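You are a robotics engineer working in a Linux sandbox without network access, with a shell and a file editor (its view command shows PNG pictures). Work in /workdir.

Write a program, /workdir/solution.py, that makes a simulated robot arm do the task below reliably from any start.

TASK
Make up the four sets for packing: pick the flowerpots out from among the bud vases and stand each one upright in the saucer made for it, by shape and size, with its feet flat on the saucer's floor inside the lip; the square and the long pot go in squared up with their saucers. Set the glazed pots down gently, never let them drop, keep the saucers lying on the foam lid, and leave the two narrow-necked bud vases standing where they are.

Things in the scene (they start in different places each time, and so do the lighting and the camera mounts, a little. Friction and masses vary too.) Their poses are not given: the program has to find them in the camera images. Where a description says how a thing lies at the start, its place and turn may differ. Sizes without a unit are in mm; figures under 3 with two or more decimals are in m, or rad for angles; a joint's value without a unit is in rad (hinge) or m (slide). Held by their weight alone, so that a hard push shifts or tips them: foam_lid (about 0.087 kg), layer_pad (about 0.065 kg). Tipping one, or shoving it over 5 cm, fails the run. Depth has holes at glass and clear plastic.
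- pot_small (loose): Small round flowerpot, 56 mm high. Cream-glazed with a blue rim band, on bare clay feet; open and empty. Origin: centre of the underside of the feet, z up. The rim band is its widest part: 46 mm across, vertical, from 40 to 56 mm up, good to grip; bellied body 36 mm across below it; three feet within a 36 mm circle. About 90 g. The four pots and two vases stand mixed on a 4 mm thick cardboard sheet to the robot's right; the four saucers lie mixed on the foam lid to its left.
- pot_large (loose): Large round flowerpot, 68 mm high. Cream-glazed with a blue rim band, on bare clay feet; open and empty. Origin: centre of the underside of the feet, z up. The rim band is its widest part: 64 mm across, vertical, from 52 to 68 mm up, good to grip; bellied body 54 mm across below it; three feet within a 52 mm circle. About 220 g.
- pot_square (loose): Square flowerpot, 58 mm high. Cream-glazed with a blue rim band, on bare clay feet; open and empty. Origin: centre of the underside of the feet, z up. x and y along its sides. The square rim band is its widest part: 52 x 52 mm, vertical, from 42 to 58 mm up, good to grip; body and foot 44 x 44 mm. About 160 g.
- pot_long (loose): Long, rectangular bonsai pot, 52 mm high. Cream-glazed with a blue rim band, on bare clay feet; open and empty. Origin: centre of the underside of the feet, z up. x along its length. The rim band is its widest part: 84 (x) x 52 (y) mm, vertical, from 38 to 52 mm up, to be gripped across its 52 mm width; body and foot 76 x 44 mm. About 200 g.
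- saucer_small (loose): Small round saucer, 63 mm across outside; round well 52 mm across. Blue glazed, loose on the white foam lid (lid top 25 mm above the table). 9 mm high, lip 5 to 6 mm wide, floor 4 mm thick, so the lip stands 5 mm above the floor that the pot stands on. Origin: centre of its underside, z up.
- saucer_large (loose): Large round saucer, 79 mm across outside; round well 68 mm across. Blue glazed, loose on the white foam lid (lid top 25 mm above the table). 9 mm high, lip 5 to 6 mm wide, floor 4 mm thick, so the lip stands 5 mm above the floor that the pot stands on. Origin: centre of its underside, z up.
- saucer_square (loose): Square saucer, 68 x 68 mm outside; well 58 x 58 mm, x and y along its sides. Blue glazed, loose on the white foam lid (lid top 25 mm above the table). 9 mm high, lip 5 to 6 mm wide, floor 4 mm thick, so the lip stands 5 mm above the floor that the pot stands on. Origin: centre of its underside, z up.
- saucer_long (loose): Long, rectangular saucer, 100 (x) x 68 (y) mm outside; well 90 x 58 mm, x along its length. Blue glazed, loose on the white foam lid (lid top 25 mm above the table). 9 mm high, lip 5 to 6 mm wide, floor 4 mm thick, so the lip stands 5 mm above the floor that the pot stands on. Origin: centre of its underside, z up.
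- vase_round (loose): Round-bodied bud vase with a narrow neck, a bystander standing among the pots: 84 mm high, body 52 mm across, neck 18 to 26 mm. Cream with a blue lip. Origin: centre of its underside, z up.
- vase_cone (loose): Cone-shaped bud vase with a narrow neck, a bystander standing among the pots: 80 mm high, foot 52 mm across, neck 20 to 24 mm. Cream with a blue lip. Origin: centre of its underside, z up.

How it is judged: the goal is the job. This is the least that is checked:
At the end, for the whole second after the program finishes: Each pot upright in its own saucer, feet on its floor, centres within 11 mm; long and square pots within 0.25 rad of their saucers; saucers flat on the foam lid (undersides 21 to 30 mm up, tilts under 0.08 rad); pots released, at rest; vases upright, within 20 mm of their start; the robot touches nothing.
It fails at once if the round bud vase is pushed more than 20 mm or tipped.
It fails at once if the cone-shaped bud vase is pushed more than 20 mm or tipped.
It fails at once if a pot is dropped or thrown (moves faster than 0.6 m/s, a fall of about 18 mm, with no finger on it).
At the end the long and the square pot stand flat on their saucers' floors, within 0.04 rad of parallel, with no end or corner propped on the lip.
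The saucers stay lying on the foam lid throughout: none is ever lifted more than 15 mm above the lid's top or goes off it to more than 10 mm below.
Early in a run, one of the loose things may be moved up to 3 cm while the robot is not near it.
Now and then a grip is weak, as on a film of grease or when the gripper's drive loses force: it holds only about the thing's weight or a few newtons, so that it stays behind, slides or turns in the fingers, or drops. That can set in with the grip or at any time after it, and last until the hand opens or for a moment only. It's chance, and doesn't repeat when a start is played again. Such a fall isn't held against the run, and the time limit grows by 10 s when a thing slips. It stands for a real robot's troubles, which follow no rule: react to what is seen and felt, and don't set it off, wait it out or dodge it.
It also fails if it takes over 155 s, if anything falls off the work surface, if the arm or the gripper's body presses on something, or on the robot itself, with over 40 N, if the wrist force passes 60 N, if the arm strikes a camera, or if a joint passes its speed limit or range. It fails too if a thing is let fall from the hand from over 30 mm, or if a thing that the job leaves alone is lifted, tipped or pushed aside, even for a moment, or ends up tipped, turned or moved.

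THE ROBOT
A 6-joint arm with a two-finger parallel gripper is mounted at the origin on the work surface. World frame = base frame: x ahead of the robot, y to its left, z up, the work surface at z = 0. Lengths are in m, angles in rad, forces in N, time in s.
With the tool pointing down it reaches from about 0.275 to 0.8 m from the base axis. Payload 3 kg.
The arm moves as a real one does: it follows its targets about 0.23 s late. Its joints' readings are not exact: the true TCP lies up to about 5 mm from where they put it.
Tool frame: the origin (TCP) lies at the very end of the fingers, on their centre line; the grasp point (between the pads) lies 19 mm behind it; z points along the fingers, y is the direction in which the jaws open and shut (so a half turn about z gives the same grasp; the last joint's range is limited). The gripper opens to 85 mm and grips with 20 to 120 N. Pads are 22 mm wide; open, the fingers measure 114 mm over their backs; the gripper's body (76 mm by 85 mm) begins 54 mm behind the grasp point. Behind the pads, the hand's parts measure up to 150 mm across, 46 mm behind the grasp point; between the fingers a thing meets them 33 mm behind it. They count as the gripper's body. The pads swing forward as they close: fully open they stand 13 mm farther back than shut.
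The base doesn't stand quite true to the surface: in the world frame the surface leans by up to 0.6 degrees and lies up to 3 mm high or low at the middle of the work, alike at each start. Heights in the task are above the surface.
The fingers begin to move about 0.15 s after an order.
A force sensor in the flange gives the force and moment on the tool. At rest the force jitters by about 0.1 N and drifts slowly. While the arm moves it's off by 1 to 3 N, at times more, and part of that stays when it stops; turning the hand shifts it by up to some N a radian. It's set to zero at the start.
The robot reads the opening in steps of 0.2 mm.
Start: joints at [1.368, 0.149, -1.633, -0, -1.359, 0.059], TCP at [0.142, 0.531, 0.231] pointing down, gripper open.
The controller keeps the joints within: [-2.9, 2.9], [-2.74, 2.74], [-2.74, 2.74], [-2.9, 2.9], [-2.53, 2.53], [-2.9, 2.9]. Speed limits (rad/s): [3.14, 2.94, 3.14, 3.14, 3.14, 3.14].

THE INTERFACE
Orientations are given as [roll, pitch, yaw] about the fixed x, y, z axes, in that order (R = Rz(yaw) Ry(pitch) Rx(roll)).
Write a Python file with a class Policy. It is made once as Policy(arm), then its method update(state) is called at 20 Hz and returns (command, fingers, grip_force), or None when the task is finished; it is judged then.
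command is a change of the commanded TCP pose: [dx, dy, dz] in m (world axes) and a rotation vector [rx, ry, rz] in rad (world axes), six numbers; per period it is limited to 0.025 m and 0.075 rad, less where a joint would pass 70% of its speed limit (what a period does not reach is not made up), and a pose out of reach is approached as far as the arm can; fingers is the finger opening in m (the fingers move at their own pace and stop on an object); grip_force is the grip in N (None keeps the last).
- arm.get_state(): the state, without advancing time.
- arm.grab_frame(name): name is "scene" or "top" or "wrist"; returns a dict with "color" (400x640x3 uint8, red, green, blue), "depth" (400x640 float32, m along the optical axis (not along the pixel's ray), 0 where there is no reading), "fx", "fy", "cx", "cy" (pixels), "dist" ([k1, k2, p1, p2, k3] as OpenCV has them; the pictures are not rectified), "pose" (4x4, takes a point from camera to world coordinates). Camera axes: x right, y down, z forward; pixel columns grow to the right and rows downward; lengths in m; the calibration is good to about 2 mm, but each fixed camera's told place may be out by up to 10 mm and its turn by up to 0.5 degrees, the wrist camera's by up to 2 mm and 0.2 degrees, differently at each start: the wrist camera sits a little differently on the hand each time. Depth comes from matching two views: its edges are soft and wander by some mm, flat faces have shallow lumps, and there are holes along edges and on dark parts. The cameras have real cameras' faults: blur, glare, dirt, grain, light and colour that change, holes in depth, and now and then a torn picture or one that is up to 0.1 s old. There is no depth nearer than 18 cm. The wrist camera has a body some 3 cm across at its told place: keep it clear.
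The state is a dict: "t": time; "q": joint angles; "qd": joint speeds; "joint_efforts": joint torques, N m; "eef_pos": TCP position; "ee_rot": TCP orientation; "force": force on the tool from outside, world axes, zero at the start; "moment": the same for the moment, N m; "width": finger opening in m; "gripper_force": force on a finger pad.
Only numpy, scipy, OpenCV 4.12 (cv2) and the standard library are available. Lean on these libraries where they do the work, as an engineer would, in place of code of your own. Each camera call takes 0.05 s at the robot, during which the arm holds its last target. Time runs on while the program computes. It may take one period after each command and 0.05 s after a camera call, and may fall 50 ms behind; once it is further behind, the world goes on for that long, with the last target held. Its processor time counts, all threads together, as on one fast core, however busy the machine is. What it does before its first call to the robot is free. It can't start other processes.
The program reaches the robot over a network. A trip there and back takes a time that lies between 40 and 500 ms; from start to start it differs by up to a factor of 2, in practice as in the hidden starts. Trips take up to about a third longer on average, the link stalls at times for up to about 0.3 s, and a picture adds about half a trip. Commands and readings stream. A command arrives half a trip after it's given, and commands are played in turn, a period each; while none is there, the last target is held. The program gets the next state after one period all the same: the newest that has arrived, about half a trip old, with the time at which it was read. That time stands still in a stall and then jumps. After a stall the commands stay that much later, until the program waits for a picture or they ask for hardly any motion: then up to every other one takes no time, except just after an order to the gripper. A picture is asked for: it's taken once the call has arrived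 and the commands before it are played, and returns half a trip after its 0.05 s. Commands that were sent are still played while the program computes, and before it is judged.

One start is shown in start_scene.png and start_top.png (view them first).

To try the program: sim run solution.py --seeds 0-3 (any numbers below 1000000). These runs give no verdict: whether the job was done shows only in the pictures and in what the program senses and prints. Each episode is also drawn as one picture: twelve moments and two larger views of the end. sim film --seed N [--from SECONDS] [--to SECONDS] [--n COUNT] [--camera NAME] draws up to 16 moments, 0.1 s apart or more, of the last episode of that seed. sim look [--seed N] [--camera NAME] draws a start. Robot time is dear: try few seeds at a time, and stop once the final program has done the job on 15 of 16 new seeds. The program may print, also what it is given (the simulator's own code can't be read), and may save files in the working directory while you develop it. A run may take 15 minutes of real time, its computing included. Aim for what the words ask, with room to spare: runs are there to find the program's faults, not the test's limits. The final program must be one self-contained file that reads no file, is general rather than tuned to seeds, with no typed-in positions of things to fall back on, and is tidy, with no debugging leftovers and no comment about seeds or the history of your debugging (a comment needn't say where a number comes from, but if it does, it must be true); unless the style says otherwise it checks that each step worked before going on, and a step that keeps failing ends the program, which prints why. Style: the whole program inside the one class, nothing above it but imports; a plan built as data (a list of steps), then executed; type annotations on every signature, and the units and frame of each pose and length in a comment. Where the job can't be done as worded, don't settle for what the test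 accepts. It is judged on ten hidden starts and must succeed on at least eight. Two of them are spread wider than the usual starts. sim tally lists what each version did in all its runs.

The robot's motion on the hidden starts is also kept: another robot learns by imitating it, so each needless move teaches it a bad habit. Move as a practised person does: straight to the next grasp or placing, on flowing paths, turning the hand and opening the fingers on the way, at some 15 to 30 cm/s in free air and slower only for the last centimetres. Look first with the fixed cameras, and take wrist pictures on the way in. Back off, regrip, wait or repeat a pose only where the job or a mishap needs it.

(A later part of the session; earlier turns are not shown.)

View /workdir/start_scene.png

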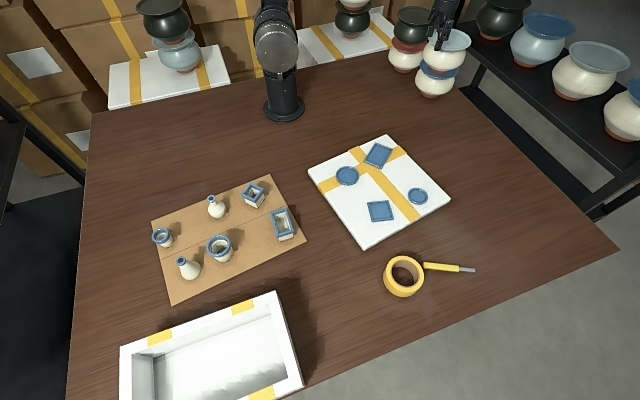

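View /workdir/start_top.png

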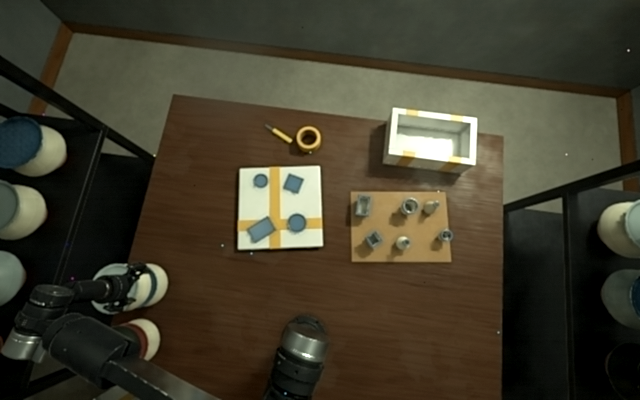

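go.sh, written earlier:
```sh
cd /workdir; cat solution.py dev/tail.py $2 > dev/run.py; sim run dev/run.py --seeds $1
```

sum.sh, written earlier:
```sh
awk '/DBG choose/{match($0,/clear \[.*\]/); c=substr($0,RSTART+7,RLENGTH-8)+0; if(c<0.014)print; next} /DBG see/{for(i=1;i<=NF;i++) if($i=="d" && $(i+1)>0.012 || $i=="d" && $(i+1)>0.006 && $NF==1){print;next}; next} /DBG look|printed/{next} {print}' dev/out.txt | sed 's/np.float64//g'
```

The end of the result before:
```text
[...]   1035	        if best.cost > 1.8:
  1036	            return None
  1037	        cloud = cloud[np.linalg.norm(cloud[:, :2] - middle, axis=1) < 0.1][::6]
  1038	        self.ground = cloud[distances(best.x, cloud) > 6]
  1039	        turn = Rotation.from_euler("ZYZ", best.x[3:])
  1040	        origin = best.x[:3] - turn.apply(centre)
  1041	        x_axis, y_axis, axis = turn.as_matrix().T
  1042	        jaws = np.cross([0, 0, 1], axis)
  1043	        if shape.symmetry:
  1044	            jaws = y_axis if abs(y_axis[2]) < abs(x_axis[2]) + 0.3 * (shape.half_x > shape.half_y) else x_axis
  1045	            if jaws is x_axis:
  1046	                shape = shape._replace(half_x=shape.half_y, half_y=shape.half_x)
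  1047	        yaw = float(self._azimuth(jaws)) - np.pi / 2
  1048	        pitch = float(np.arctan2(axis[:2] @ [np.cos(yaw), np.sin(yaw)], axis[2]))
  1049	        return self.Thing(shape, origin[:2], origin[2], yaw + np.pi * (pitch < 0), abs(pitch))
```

```bash
cd /workdir && cat -n solution.py | sed -n 245,282p; echo ......; cat -n solution.py | sed -n 730,840p
```

```bash
cd /workdir && cat dev/go.sh dev/sum.sh dev/tail.py dev/drop.py dev/show.py; sim film --seed 17 --from 14 --to 26
```

```text
   245	
   246	    def _place(self, name: str) -> Iterator[None]:
   247	        """Carries the pot to its saucer, checks saucer and hold in one wrist picture, and sets it down."""
   248	        key = "pot_" + name
   249	        goal = self._choose(self._placings(self._seat(name)), key)
   250	        hang = -self.hold[1]
   251	        cruise = max(goal[2] + 0.06, self._route_top(goal, self.SHAPES[key].half_x + 0.05, key) + hang + 0.028)
   252	        yield from self._fly(goal, cruise, gate=goal[2] + 0.048, stop=goal[2] + 0.045)
   253	        try:
   254	            self._measure_hold(self._confirm("saucer_" + name, 0.42))
   255	        except self.Failure:
   256	            self._watch()
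   257	            yield from self._search_saucer(name)
   258	            raise
   259	        yield from self._set_down(name, self._seat(name))
   260	
   261	    def _inspect(self, name: str) -> Iterator[None]:
   262	        """Checks a placed pot with a wrist picture while the hand leaves for the next one."""
   263	        pot = self.things["pot_" + name]
   264	        height = pot.base + pot.shape.height + 0.1
   265	        over = np.array([*pot.xy, height, self.pose[3], 0.0])
   266	        if self.plan and self.plan[0].action == "pick" and np.linalg.norm(self.pose[:2] - pot.xy) < 0.02:
   267	            key = "pot_" + self.plan[0].name
   268	            onward = self._choose(self._grasps(self.things[key]), key)
   269	            onward[2] = height
   270	            while self._span(self.pose - over) < 0.035 or self.pose[2] < height - 0.01:
   271	                yield from self._advance(onward if self.pose[2] > height - 0.045 else over)
   272	        else:
   273	            yield from self._fly(over, height)
   274	            yield from self._arrive(0.025)
   275	        saucers = ["saucer_" + name] + ["saucer_" + step.name for step in self.plan[:2] if step.action == "place"]
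   276	        for _ in range(2):
   277	            seen = self._refresh(self._grab("wrist"), ["pot_" + name] + saucers)
   278	            fault = self._fault(name) if "pot_" + name in seen else "it is not to be seen in its saucer"
   279	            if not fault:
   280	                return
   281	        raise self.Failure(fault)
   282	
......
   730	        return (0.7 * rim / rim.sum() - 0.3 * beside / beside.sum()).astype(np.float32)
   731	
   732	    def _make_templates(self, shape: Shape) -> dict[float, np.ndarray]:
   733	        """A shape's kernels by yaw (rad)."""
   734	        size = int((np.hypot(shape.half_x, shape.half_y * bool(shape.symmetry)) + 0.012) / self.CELL)
   735	        grid = np.moveaxis(np.mgrid[-size:size + 1, -size:size + 1], 0, -1) * self.CELL
   736	        return {yaw: self._kernel(shape, grid, yaw) for yaw in np.arange(0, shape.symmetry or 0.01, np.pi / 24)}
   737	
   738	    def _evidence(self, cloud: np.ndarray, on_rim: np.ndarray) -> tuple[np.ndarray, np.ndarray]:
   739	        """A grid's places (xy, m, world frame) and its picture: 1 for rim, -1 for anything else, 0 for unseen."""
   740	        corner = cloud[:, :2].min(axis=0) - 0.03
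   741	        cells = np.round((cloud[:, :2] - corner) / self.CELL).astype(int)
   742	        evidence = np.zeros(cells.max(axis=0) + round(0.03 / self.CELL), np.float32)
   743	        evidence[tuple(cells.T)] = -1
   744	        evidence[tuple(cells[on_rim].T)] = 1
   745	        return corner + np.indices(evidence.shape).reshape(2, -1).T * self.CELL, evidence
   746	
   747	    def _match(self, shape: Shape, evidence: np.ndarray) -> tuple[np.ndarray, np.ndarray]:
   748	        """For each place of a grid, the yaw (rad) at which the shape fits best there, and its score."""
   749	        scores = np.array([cv2.filter2D(evidence, -1, kernel, borderType=cv2.BORDER_CONSTANT).ravel()
   750	                           for kernel in self.templates[shape].values()])
   751	        return np.array(list(self.templates[shape]))[scores.argmax(axis=0)], scores.max(axis=0)
   752	
   753	    # ------------------------------------------------------------------ the fixed cameras
   754	
   755	    def _level(self, cloud: np.ndarray) -> np.ndarray:
   756	        """The part of a cloud that lies before the robot, with z as the height above the table."""
   757	        radius = np.hypot(cloud[:, 0], cloud[:, 1])
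   758	        cloud = cloud[(radius > 0.2) & (radius < 0.95) & (cloud[:, 0] > 0.1) & (abs(cloud[:, 2] - 0.06) < 0.1)]
   759	        table = cloud[cloud[:, 2] < 0.04]
   760	        if len(table) < 2000:
   761	            raise self.Failure("a fixed camera does not show the table")
   762	        return np.c_[cloud[:, :2], self._heights(cloud, self._plane(table, 0.0025))]
   763	
   764	    def _read_table(self, cloud: np.ndarray) -> bool:
   765	        """Takes the lid, the fixtures, the pots and the vases from a levelled cloud, if it shows them well."""
   766	        corner, cell = cloud[:, :2].min(axis=0), 0.008
   767	        cells = tuple(np.round((cloud[:, :2] - corner) / cell).astype(int).T)
   768	        top = np.full(np.max(cells, axis=1) + 1, -1.0)
   769	        np.maximum.at(top, cells, cloud[:, 2])
   770	        level = ndimage.binary_closing(abs(top - self.LID_TOP - 0.003) < 0.010)
   771	        labels, _ = ndimage.label(ndimage.binary_opening(level, iterations=3))
   772	        lid = ndimage.binary_fill_holes(labels == np.bincount(labels.ravel(), minlength=2)[1:].argmax() + 1)
   773	        tall = top > 0.105
   774	        cloud = cloud[~ndimage.binary_dilation(tall | lid, iterations=2)[cells]]
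   775	        raised = cloud[(cloud[:, 2] > 0.05) & (np.hypot(cloud[:, 0], cloud[:, 1]) < 0.82), :2]
   776	        if lid.sum() * cell ** 2 < 0.04 or len(raised) < 100:
   777	            return False
   778	        low, high = np.percentile(raised, [0.5, 99.5], axis=0)
   779	        things = self._identify(cloud[np.all((cloud[:, :2] > low - 0.02) & (cloud[:, :2] < high + 0.02), axis=1)])
   780	        print("DBG look", {n: round(float(t.score), 2) for n, t in things.items()})
   781	        if min(thing.score for thing in things.values()) < 0.05:
   782	            return False
   783	        self.things = things
   784	        self.lid = corner + np.argwhere(lid).mean(axis=0) * cell
   785	        labels, _ = ndimage.label(top > 0.04, np.ones((3, 3)))
   786	        solid = (labels > 0) & (np.bincount(labels.ravel())[labels] > 12)
   787	        self.fixtures = self._apart(np.c_[corner + np.argwhere(solid) * cell, top[solid]], "", 0.028)
   788	        return True
   789	
   790	    def _identify(self, cloud: np.ndarray) -> dict[str, Thing]:
   791	        """Shares out the likeliest sites in a levelled cloud among the pots and vases, by rim and height."""
   792	        shapes = {name: shape for name, shape in self.SHAPES.items() if shape.kind != "saucer"}
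   793	        grids = [self._evidence(cloud, abs(cloud[:, 2] - shape.height + 0.008) < 0.02) for shape in shapes.values()]
   794	        yaws, scores = zip(*[self._match(shape, evidence) for shape, (_, evidence) in zip(shapes.values(), grids)])
   795	        places, best = grids[0][0], np.max(scores, axis=0)
   796	        sites, tops = [], []
   797	        for _ in range(len(shapes) + 2):
   798	            middle = places[best.argmax()]
   799	            distance = np.linalg.norm(places - middle, axis=1)
   800	            best[distance < 0.05] = -1
   801	            sites.append(np.flatnonzero(distance < 0.015))
   802	            tops.append(np.sort(cloud[np.linalg.norm(cloud[:, :2] - middle, axis=1) < 0.036, 2])[-5:].min(initial=0.1))
   803	        fit = np.array([[score[site].max() for site in sites] for score in scores])
   804	        fit -= (np.subtract.outer([shape.height + 0.003 for shape in shapes.values()], tops) / 0.025) ** 2
   805	        things = {}
   806	        for name, row, column in zip(shapes, *linear_sum_assignment(fit, maximize=True)):
   807	            at = sites[column][scores[row][sites[column]].argmax()]
   808	            things[name] = self.Thing(shapes[name], places[at], self.SHEET_TOP, yaws[row][at], score=fit[row, column])
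   809	        return things
   810	
   811	    def _spot_from_afar(self, key: str, fallback: np.ndarray) -> np.ndarray:
   812	        """Where (xy, m, world frame) the fixed cameras show something that may be the lost pot."""
   813	        for camera in ("scene", "top"):
   814	            lump = self._lump(self._level(self._cloud(self._grab(camera), crisp=True)), key, fallback, 0.022)
   815	            if len(lump):
   816	                return lump[:, :2].mean(axis=0)
   817	        return fallback
   818	
   819	    # ------------------------------------------------------------------ the wrist camera
   820	
   821	    def _fit(self, cloud: np.ndarray, guess: Thing, search: float, min_score: float) -> Optional[Thing]:
   822	        """An upright thing, found by its rim within `search` (m) of a guess; None if it is not there."""
   823	        shape = guess.shape
   824	        cloud = cloud[abs(cloud[:, :2] - guess.xy).max(axis=1) < search + shape.half_x + 0.025]
   825	        ground = cloud[abs(cloud[:, 2] - guess.base + 0.002) < 0.012]
   826	        if len(ground) < 200:
   827	            return None
   828	        plane = self._plane(ground, 0.001)
   829	        if shape.kind == "saucer":
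   830	            cloud = cloud[self._heights(cloud, plane) < shape.height + 0.003]
   831	            on_rim = self._heights(cloud, plane) > 0.006
   832	        else:
   833	            on_rim = abs(self._heights(cloud, plane) - shape.height - 0.002) < 0.009
   834	        if on_rim.sum() < 40:
   835	            return None
   836	        places, evidence = self._evidence(cloud, on_rim)
   837	        yaws, scores = self._match(shape, evidence)
   838	        best = np.argmax(scores - 2 * (np.linalg.norm(places - guess.xy, axis=1) > search))
   839	        xy, yaw = places[best], yaws[best]
   840	        rim = cloud[on_rim]
```

```text
cd /workdir; cat solution.py dev/tail.py $2 > dev/run.py; sim run dev/run.py --seeds $1
awk '/DBG choose/{match($0,/clear \[.*\]/); c=substr($0,RSTART+7,RLENGTH-8)+0; if(c<0.014)print; next} /DBG see/{for(i=1;i<=NF;i++) if($i=="d" && $(i+1)>0.012 || $i=="d" && $(i+1)>0.006 && $NF==1){print;next}; next} /DBG look|printed/{next} {print}' dev/out.txt | sed 's/np.float64//g'


import pickle as _pk, zlib as _z, time as _time
_Base = Policy
class _Arm:
    def __init__(s, arm): s.a=arm; s.fr=[]; s.pol=None
    def get_state(s): return s.a.get_state()
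    def grab_frame(s, n):
        f=s.a.grab_frame(n); g=dict(f); g['name']=n; g['st']=s.a.get_state(); g['t0']=s.pol.state.get('t'); g['cmd']=s.pol.pose.copy()
        g['T']=_pk.dumps(({k:dict(vars(t),shape=tuple(t.shape)) for k,t in s.pol.things.items()},s.pol.fixtures)); g['plan']=[tuple(x) for x in s.pol.plan]; g['things']={k:(t.xy.copy(),t.yaw,t.base,t.score) for k,t in s.pol.things.items()}
        s.fr.append(g); return f
class Policy(_Base):
    def __init__(s, arm):
        s._a=_Arm(arm); s._a.pol=s; s._log=[]; super().__init__(s._a); s._id=None; s._saved=0
    def _save(s):
        _pk.dump((s._a.fr[:30],s._log),open('/workdir/dev/runs/%s.pkl'%s._id,'wb'))
        for k in range(30,len(s._a.fr),30): _pk.dump(s._a.fr[k:k+30],open('/workdir/dev/runs/%s.more%03d'%(s._id,k),'wb'))
    def update(s, st):
        t=_time.process_time()
        try: r=super().update(st)
        except BaseException:
            s._id=s._id or 'crash'; s._save(); raise
        if s._id is None:
            s._id='%08x'%_z.crc32(s._a.fr[0]['color'].tobytes()+str(_time.time()).encode()); print('ID',s._id)
        s._log.append((st,s.pose.copy(),s.opening,_time.process_time()-t))
        if r is None: s._save()
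        return r

_Logged = Policy
class Policy(_Logged):
    """dev only: lets go of each pot once, part of the way to its saucer"""
    def __init__(s, arm):
        super().__init__(arm); s._done=set(); s._t0=None; s._fake=None; s._r=np.random.default_rng(int(_time.time()*1e6)%2**31); s._n=0
    def update(s, st):
        if s.held and s.held not in s._done and s._fake is None:
            if s._t0 is None: s._t0=st['t']; s._delay=s._r.uniform(*DELAY)
            if st['t']-s._t0>s._delay: s._fake=s.opening; s._done.add(s.held); s._t0=None; print('DROP',s.held,st['t'],st['eef_pos'].round(3))
        if s._fake is not None and st['gripper_force']<1: st=dict(st,width=s._fake,gripper_force=0.)
        r=super().update(st)
        if s._fake is not None and s.held is None: s._fake=None
        if r is not None and s._fake is not None: r=(r[0],s._fake+.008,r[2])
        if s._n!=len(s._a.fr) and len(s._done): s._n=len(s._a.fr)
        return r
DELAY=(0.9,2.6)
from u import *
import sys
fr,log=load(sys.argv[1])
idx=[int(a) for a in sys.argv[2:]]
if not idx:
    for i,f in enumerate(fr): print(i,f['name'],'%.2f %.2f'%(f['t0'],f['st']['t']),f['cmd'].round(3),f['st']['eef_pos'].round(3),'w %.3f'%f['st']['width'])
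else:
    im=[np.vstack([fr[i]['color'][...,::-1],zimg(fr[i],0,.14)]) for i in idx]
    while len(im)%3: im.append(im[0]*0)
    cv2.imwrite('dev/a.png',np.vstack([np.hstack(im[i:i+3]) for i in range(0,len(im),3)]))
picture: /workdir/pics/part_3_17.png
```

View /workdir/pics/part_3_17.png

```bash
cd /workdir && python3 dev/show.py 01581e15 | head -40; cat dev/log.py; grep -n -A40 01581e15 dev/out.txt | head -90
```

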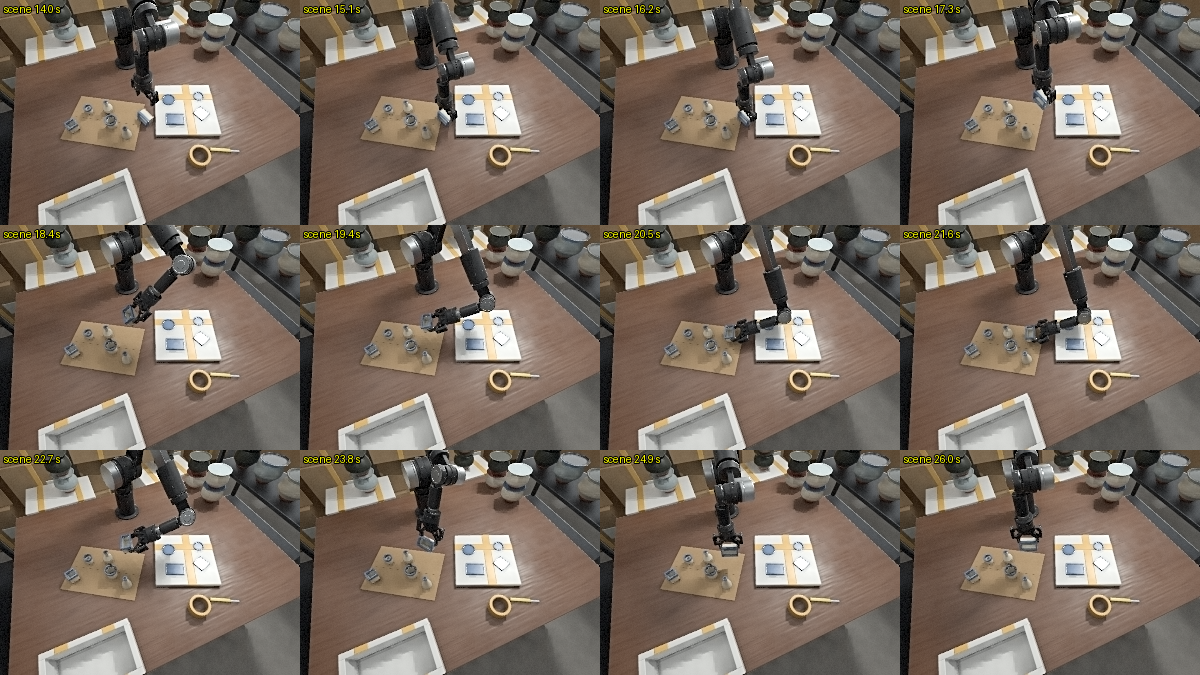

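```text
0 wrist 0.00 0.12 [0.142 0.531 0.231 1.309 0.   ] [0.142 0.531 0.231] w 0.085
1 top 0.00 0.28 [0.142 0.531 0.231 1.309 0.   ] [0.142 0.531 0.231] w 0.085
2 scene 0.00 0.84 [0.142 0.531 0.231 1.309 0.   ] [0.142 0.531 0.231] w 0.085
3 wrist 3.07 3.30 [0.531 0.215 0.235 0.937 0.   ] [0.511 0.231 0.238] w 0.085
4 wrist 5.48 5.79 [ 0.427 -0.103  0.114 -0.916  0.   ] [ 0.432 -0.097  0.143] w 0.072
5 wrist 10.29 10.47 [ 0.496 -0.021  0.17   0.455  0.   ] [ 0.498 -0.02   0.171] w 0.072
6 wrist 10.96 11.14 [ 0.496 -0.021  0.17   0.455  0.   ] [ 0.496 -0.021  0.171] w 0.072
7 wrist 24.33 24.56 [ 0.426 -0.107  0.115 -0.336  0.   ] [ 0.423 -0.104  0.137] w 0.075
8 wrist 24.33 24.70 [ 0.426 -0.107  0.115 -0.336  0.   ] [ 0.423 -0.104  0.123] w 0.075
9 wrist 24.33 24.87 [ 0.426 -0.107  0.115 -0.336  0.   ] [ 0.425 -0.105  0.118] w 0.075
10 wrist 25.93 26.10 [ 0.426 -0.107  0.17  -0.336  0.   ] [ 0.426 -0.106  0.168] w 0.075
11 scene 25.93 26.26 [ 0.426 -0.107  0.17  -0.336  0.   ] [ 0.426 -0.106  0.169] w 0.075
12 top 25.93 26.42 [ 0.426 -0.107  0.17  -0.336  0.   ] [ 0.426 -0.106  0.17 ] w 0.075
13 wrist 26.45 26.64 [ 0.426 -0.107  0.17  -0.336  0.   ] [ 0.426 -0.106  0.17 ] w 0.075
14 scene 26.45 26.82 [ 0.426 -0.107  0.17  -0.336  0.   ] [ 0.426 -0.106  0.171] w 0.075
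15 top 26.45 26.98 [ 0.426 -0.107  0.17  -0.336  0.   ] [ 0.426 -0.106  0.171] w 0.075
16 wrist 27.02 27.22 [ 0.426 -0.107  0.17  -0.336  0.   ] [ 0.426 -0.106  0.171] w 0.075
17 scene 27.02 27.38 [ 0.426 -0.107  0.17  -0.336  0.   ] [ 0.426 -0.106  0.171] w 0.075
18 top 27.02 27.55 [ 0.426 -0.107  0.17  -0.336  0.   ] [ 0.426 -0.106  0.171] w 0.075
19 wrist 27.60 27.75 [ 0.426 -0.107  0.17  -0.336  0.   ] [ 0.426 -0.106  0.171] w 0.075
20 scene 27.60 27.93 [ 0.426 -0.107  0.17  -0.336  0.   ] [ 0.426 -0.106  0.171] w 0.075
21 top 27.60 28.09 [ 0.426 -0.107  0.17  -0.336  0.   ] [ 0.426 -0.106  0.171] w 0.075
22 wrist 28.14 28.32 [ 0.426 -0.107  0.17  -0.336  0.   ] [ 0.426 -0.106  0.171] w 0.075
23 scene 28.14 28.48 [ 0.426 -0.107  0.17  -0.336  0.   ] [ 0.426 -0.106  0.171] w 0.075
24 top 28.14 28.62 [ 0.426 -0.107  0.17  -0.336  0.   ] [ 0.426 -0.106  0.171] w 0.075
25 wrist 28.68 28.86 [ 0.426 -0.107  0.17  -0.336  0.   ] [ 0.426 -0.106  0.171] w 0.075
26 scene 28.68 29.01 [ 0.426 -0.107  0.17  -0.336  0.   ] [ 0.426 -0.106  0.171] w 0.075
27 top 28.68 29.18 [ 0.426 -0.107  0.17  -0.336  0.   ] [ 0.426 -0.106  0.171] w 0.075
28 wrist 29.23 29.53 [ 0.426 -0.107  0.17  -0.336  0.   ] [ 0.426 -0.106  0.171] w 0.075
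29 scene 29.23 29.71 [ 0.426 -0.107  0.17  -0.336  0.   ] [ 0.426 -0.106  0.171] w 0.075
30 top 29.23 29.87 [ 0.426 -0.107  0.17  -0.336  0.   ] [ 0.426 -0.106  0.171] w 0.075
31 wrist 29.92 30.08 [ 0.426 -0.107  0.17  -0.336  0.   ] [ 0.426 -0.106  0.171] w 0.075
32 scene 29.92 30.24 [ 0.426 -0.107  0.17  -0.336  0.   ] [ 0.426 -0.106  0.171] w 0.075
33 top 29.92 30.40 [ 0.426 -0.107  0.17  -0.336  0.   ] [ 0.426 -0.106  0.171] w 0.075
34 wrist 30.45 30.62 [ 0.426 -0.107  0.17  -0.336  0.   ] [ 0.426 -0.106  0.171] w 0.075
35 scene 30.45 30.77 [ 0.426 -0.107  0.17  -0.336  0.   ] [ 0.426 -0.106  0.171] w 0.075
36 top 30.45 30.93 [ 0.426 -0.107  0.17  -0.336  0.   ] [ 0.426 -0.106  0.171] w 0.075
37 wrist 30.98 31.13 [ 0.426 -0.107  0.17  -0.336  0.   ] [ 0.426 -0.106  0.171] w 0.075
38 scene 30.98 31.28 [ 0.426 -0.107  0.17  -0.336  0.   ] [ 0.426 -0.106  0.171] w 0.075
39 top 30.98 31.43 [ 0.426 -0.107  0.17  -0.336  0.   ] [ 0.426 -0.106  0.171] w 0.075
from u import *
import sys
np.set_printoptions(suppress=True,linewidth=200)
fr,log=pickle.load(open('dev/runs/%s.pkl'%sys.argv[1],'rb'))
for st,p,o,c in log:
    if float(sys.argv[2])<=st['t']<=float(sys.argv[3]): print('%.2f'%st['t'],(p[:3]*1000).round(1),p[3:].round(2),(st['eef_pos']*1000).round(1),'F',st['force'].round(1),'M',st['moment'].round(2),'w %.1f/%.0f g %.1f cpu %.2f'%(st['width']*1000,o*1000,st['gripper_force'],c))
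126:    ID 01581e15
127-    DBG saucers [0.62, 0.69, 0.9, 0.9]
128-    DBG choose pot_long [ 0.427 -0.103  0.029 -0.916 -0.   ] clear [0.0381]
129-    DBG see pot_long [ 426.2 -106.6] 2.272 z 0.0065 sc 0.87 d 0.0041 sk -0.047 w 0
130-    DBG see vase_b [ 369.2 -230.5] 0.000 z 0.0095 sc 0.91 d 0.0055 sk 0.000 w 0
131-    DBG choose pot_long [ 0.426 -0.107  0.032 -0.87  -0.   ] clear [0.0386]
132-    DBG choose pot_long [0.58  0.092 0.058 1.169 0.   ] clear [0.1]
133-    DROP long 8.8917 [ 0.467 -0.058  0.122]
134-    9.2 s: place long failed: it slipped out of the fingers
135-    DBG see vase_a [ 556.7 -178. ] 0.000 z 0.0056 sc 0.75 d 0.0030 sk 0.000 w 0
136-    DBG see saucer_large [446.1 112.4] 0.000 z 0.0263 sc 0.89 d 0.0034 sk 0.000 w 1
137-    DBG stray [ 0.505 -0.054  0.03   5.083  1.384  1.546] 0.56 other 1.52 air 0.08
138-    DBG see vase_a [ 558.8 -178.5] 0.000 z 0.0057 sc 0.79 d 0.0021 sk 0.000 w 1
139-    DBG see saucer_large [446.1 112.2] 0.000 z 0.0263 sc 0.92 d 0.0001 sk 0.000 w 1
140-    DBG stray [ 0.505 -0.055  0.03   5.079  1.384  1.548] 0.63 other 1.43 air 0.09
141-    DBG fault long off 0.1492 skew 0.764 tilt 0.000 dz -0.0056 score 0.00 0.62
142-    DBG standup [ 0.496 -0.031] 0.025 -1.21 1.38 [ 0.502 -0.047  0.016 -1.209  0.034] [20.8 94.6] [0.004 0.004]
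143-    DBG choose pot_long [ 0.422 -0.12   0.024 -1.907 -1.15 ] clear [0.0053]
144-    DBG choose pot_long [ 0.422 -0.12   0.024 -1.907 -1.15 ] clear [0.0053]
145-    DBG touch long above -0.0012 cmd -0.0031 [1.4 2.1 2.3 3.3 4.3] 30.53901853163552
146-    DBG choose pot_long [ 0.426 -0.107  0.032 -0.336  0.   ] clear [0.0394]
147-    24.3 s: pick long failed: pot_long is not where it was
148-    DBG see pot_large [ 474.5 -232.6] 0.000 z 0.0077 sc 0.86 d 0.0024 sk 0.000 w 0
149-    DBG see vase_b [ 368.7 -228.5] 0.000 z 0.0096 sc 0.84 d 0.0021 sk 0.000 w 1
150-    DBG see pot_large [ 474.7 -232.6] 0.000 z 0.0076 sc 0.88 d 0.0002 sk 0.000 w 1
151-    DBG see vase_b [ 368.3 -229. ] 0.000 z 0.0095 sc 0.81 d 0.0007 sk 0.000 w 1
152-    DBG see pot_large [ 474.6 -232.7] 0.000 z 0.0076 sc 0.90 d 0.0001 sk 0.000 w 1
153-    DBG see vase_b [ 367.8 -229.5] 0.000 z 0.0094 sc 0.83 d 0.0007 sk 0.000 w 1
154-    DBG see pot_large [ 474.7 -232.8] 0.000 z 0.0076 sc 0.87 d 0.0001 sk 0.000 w 1
155-    DBG see vase_b [ 367.3 -230. ] 0.000 z 0.0095 sc 0.80 d 0.0007 sk 0.000 w 1
156-    DBG see pot_large [ 474.7 -232.7] 0.000 z 0.0077 sc 0.84 d 0.0001 sk 0.000 w 1
157-    DBG see vase_b [ 366.8 -230.5] 0.000 z 0.0096 sc 0.81 d 0.0007 sk 0.000 w 1
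158-    DBG see pot_large [ 474.6 -232.7] 0.000 z 0.0077 sc 0.90 d 0.0001 sk 0.000 w 1
159-    DBG see vase_b [ 368.9 -231. ] 0.000 z 0.0094 sc 0.78 d 0.0021 sk 0.000 w 1
160-    DBG see pot_large [ 474.6 -232.7] 0.000 z 0.0079 sc 0.88 d 0.0000 sk 0.000 w 1
161-    DBG see vase_b [ 368.4 -228.9] 0.000 z 0.0096 sc 0.83 d 0.0021 sk 0.000 w 1
162-    29.9 s: find long failed: it cannot be found at rest
163-    DBG see pot_large [ 474.7 -232.6] 0.000 z 0.0078 sc 0.88 d 0.0001 sk 0.000 w 1
164-    DBG see vase_b [ 367.9 -229.4] 0.000 z 0.0095 sc 0.82 d 0.0007 sk 0.000 w 1
165-    DBG see pot_large [ 474.7 -232.6] 0.000 z 0.0076 sc 0.85 d 0.0000 sk 0.000 w 1
166-    DBG see vase_b [ 369.9 -229.9] 0.000 z 0.0096 sc 0.78 d 0.0021 sk 0.000 w 1
```

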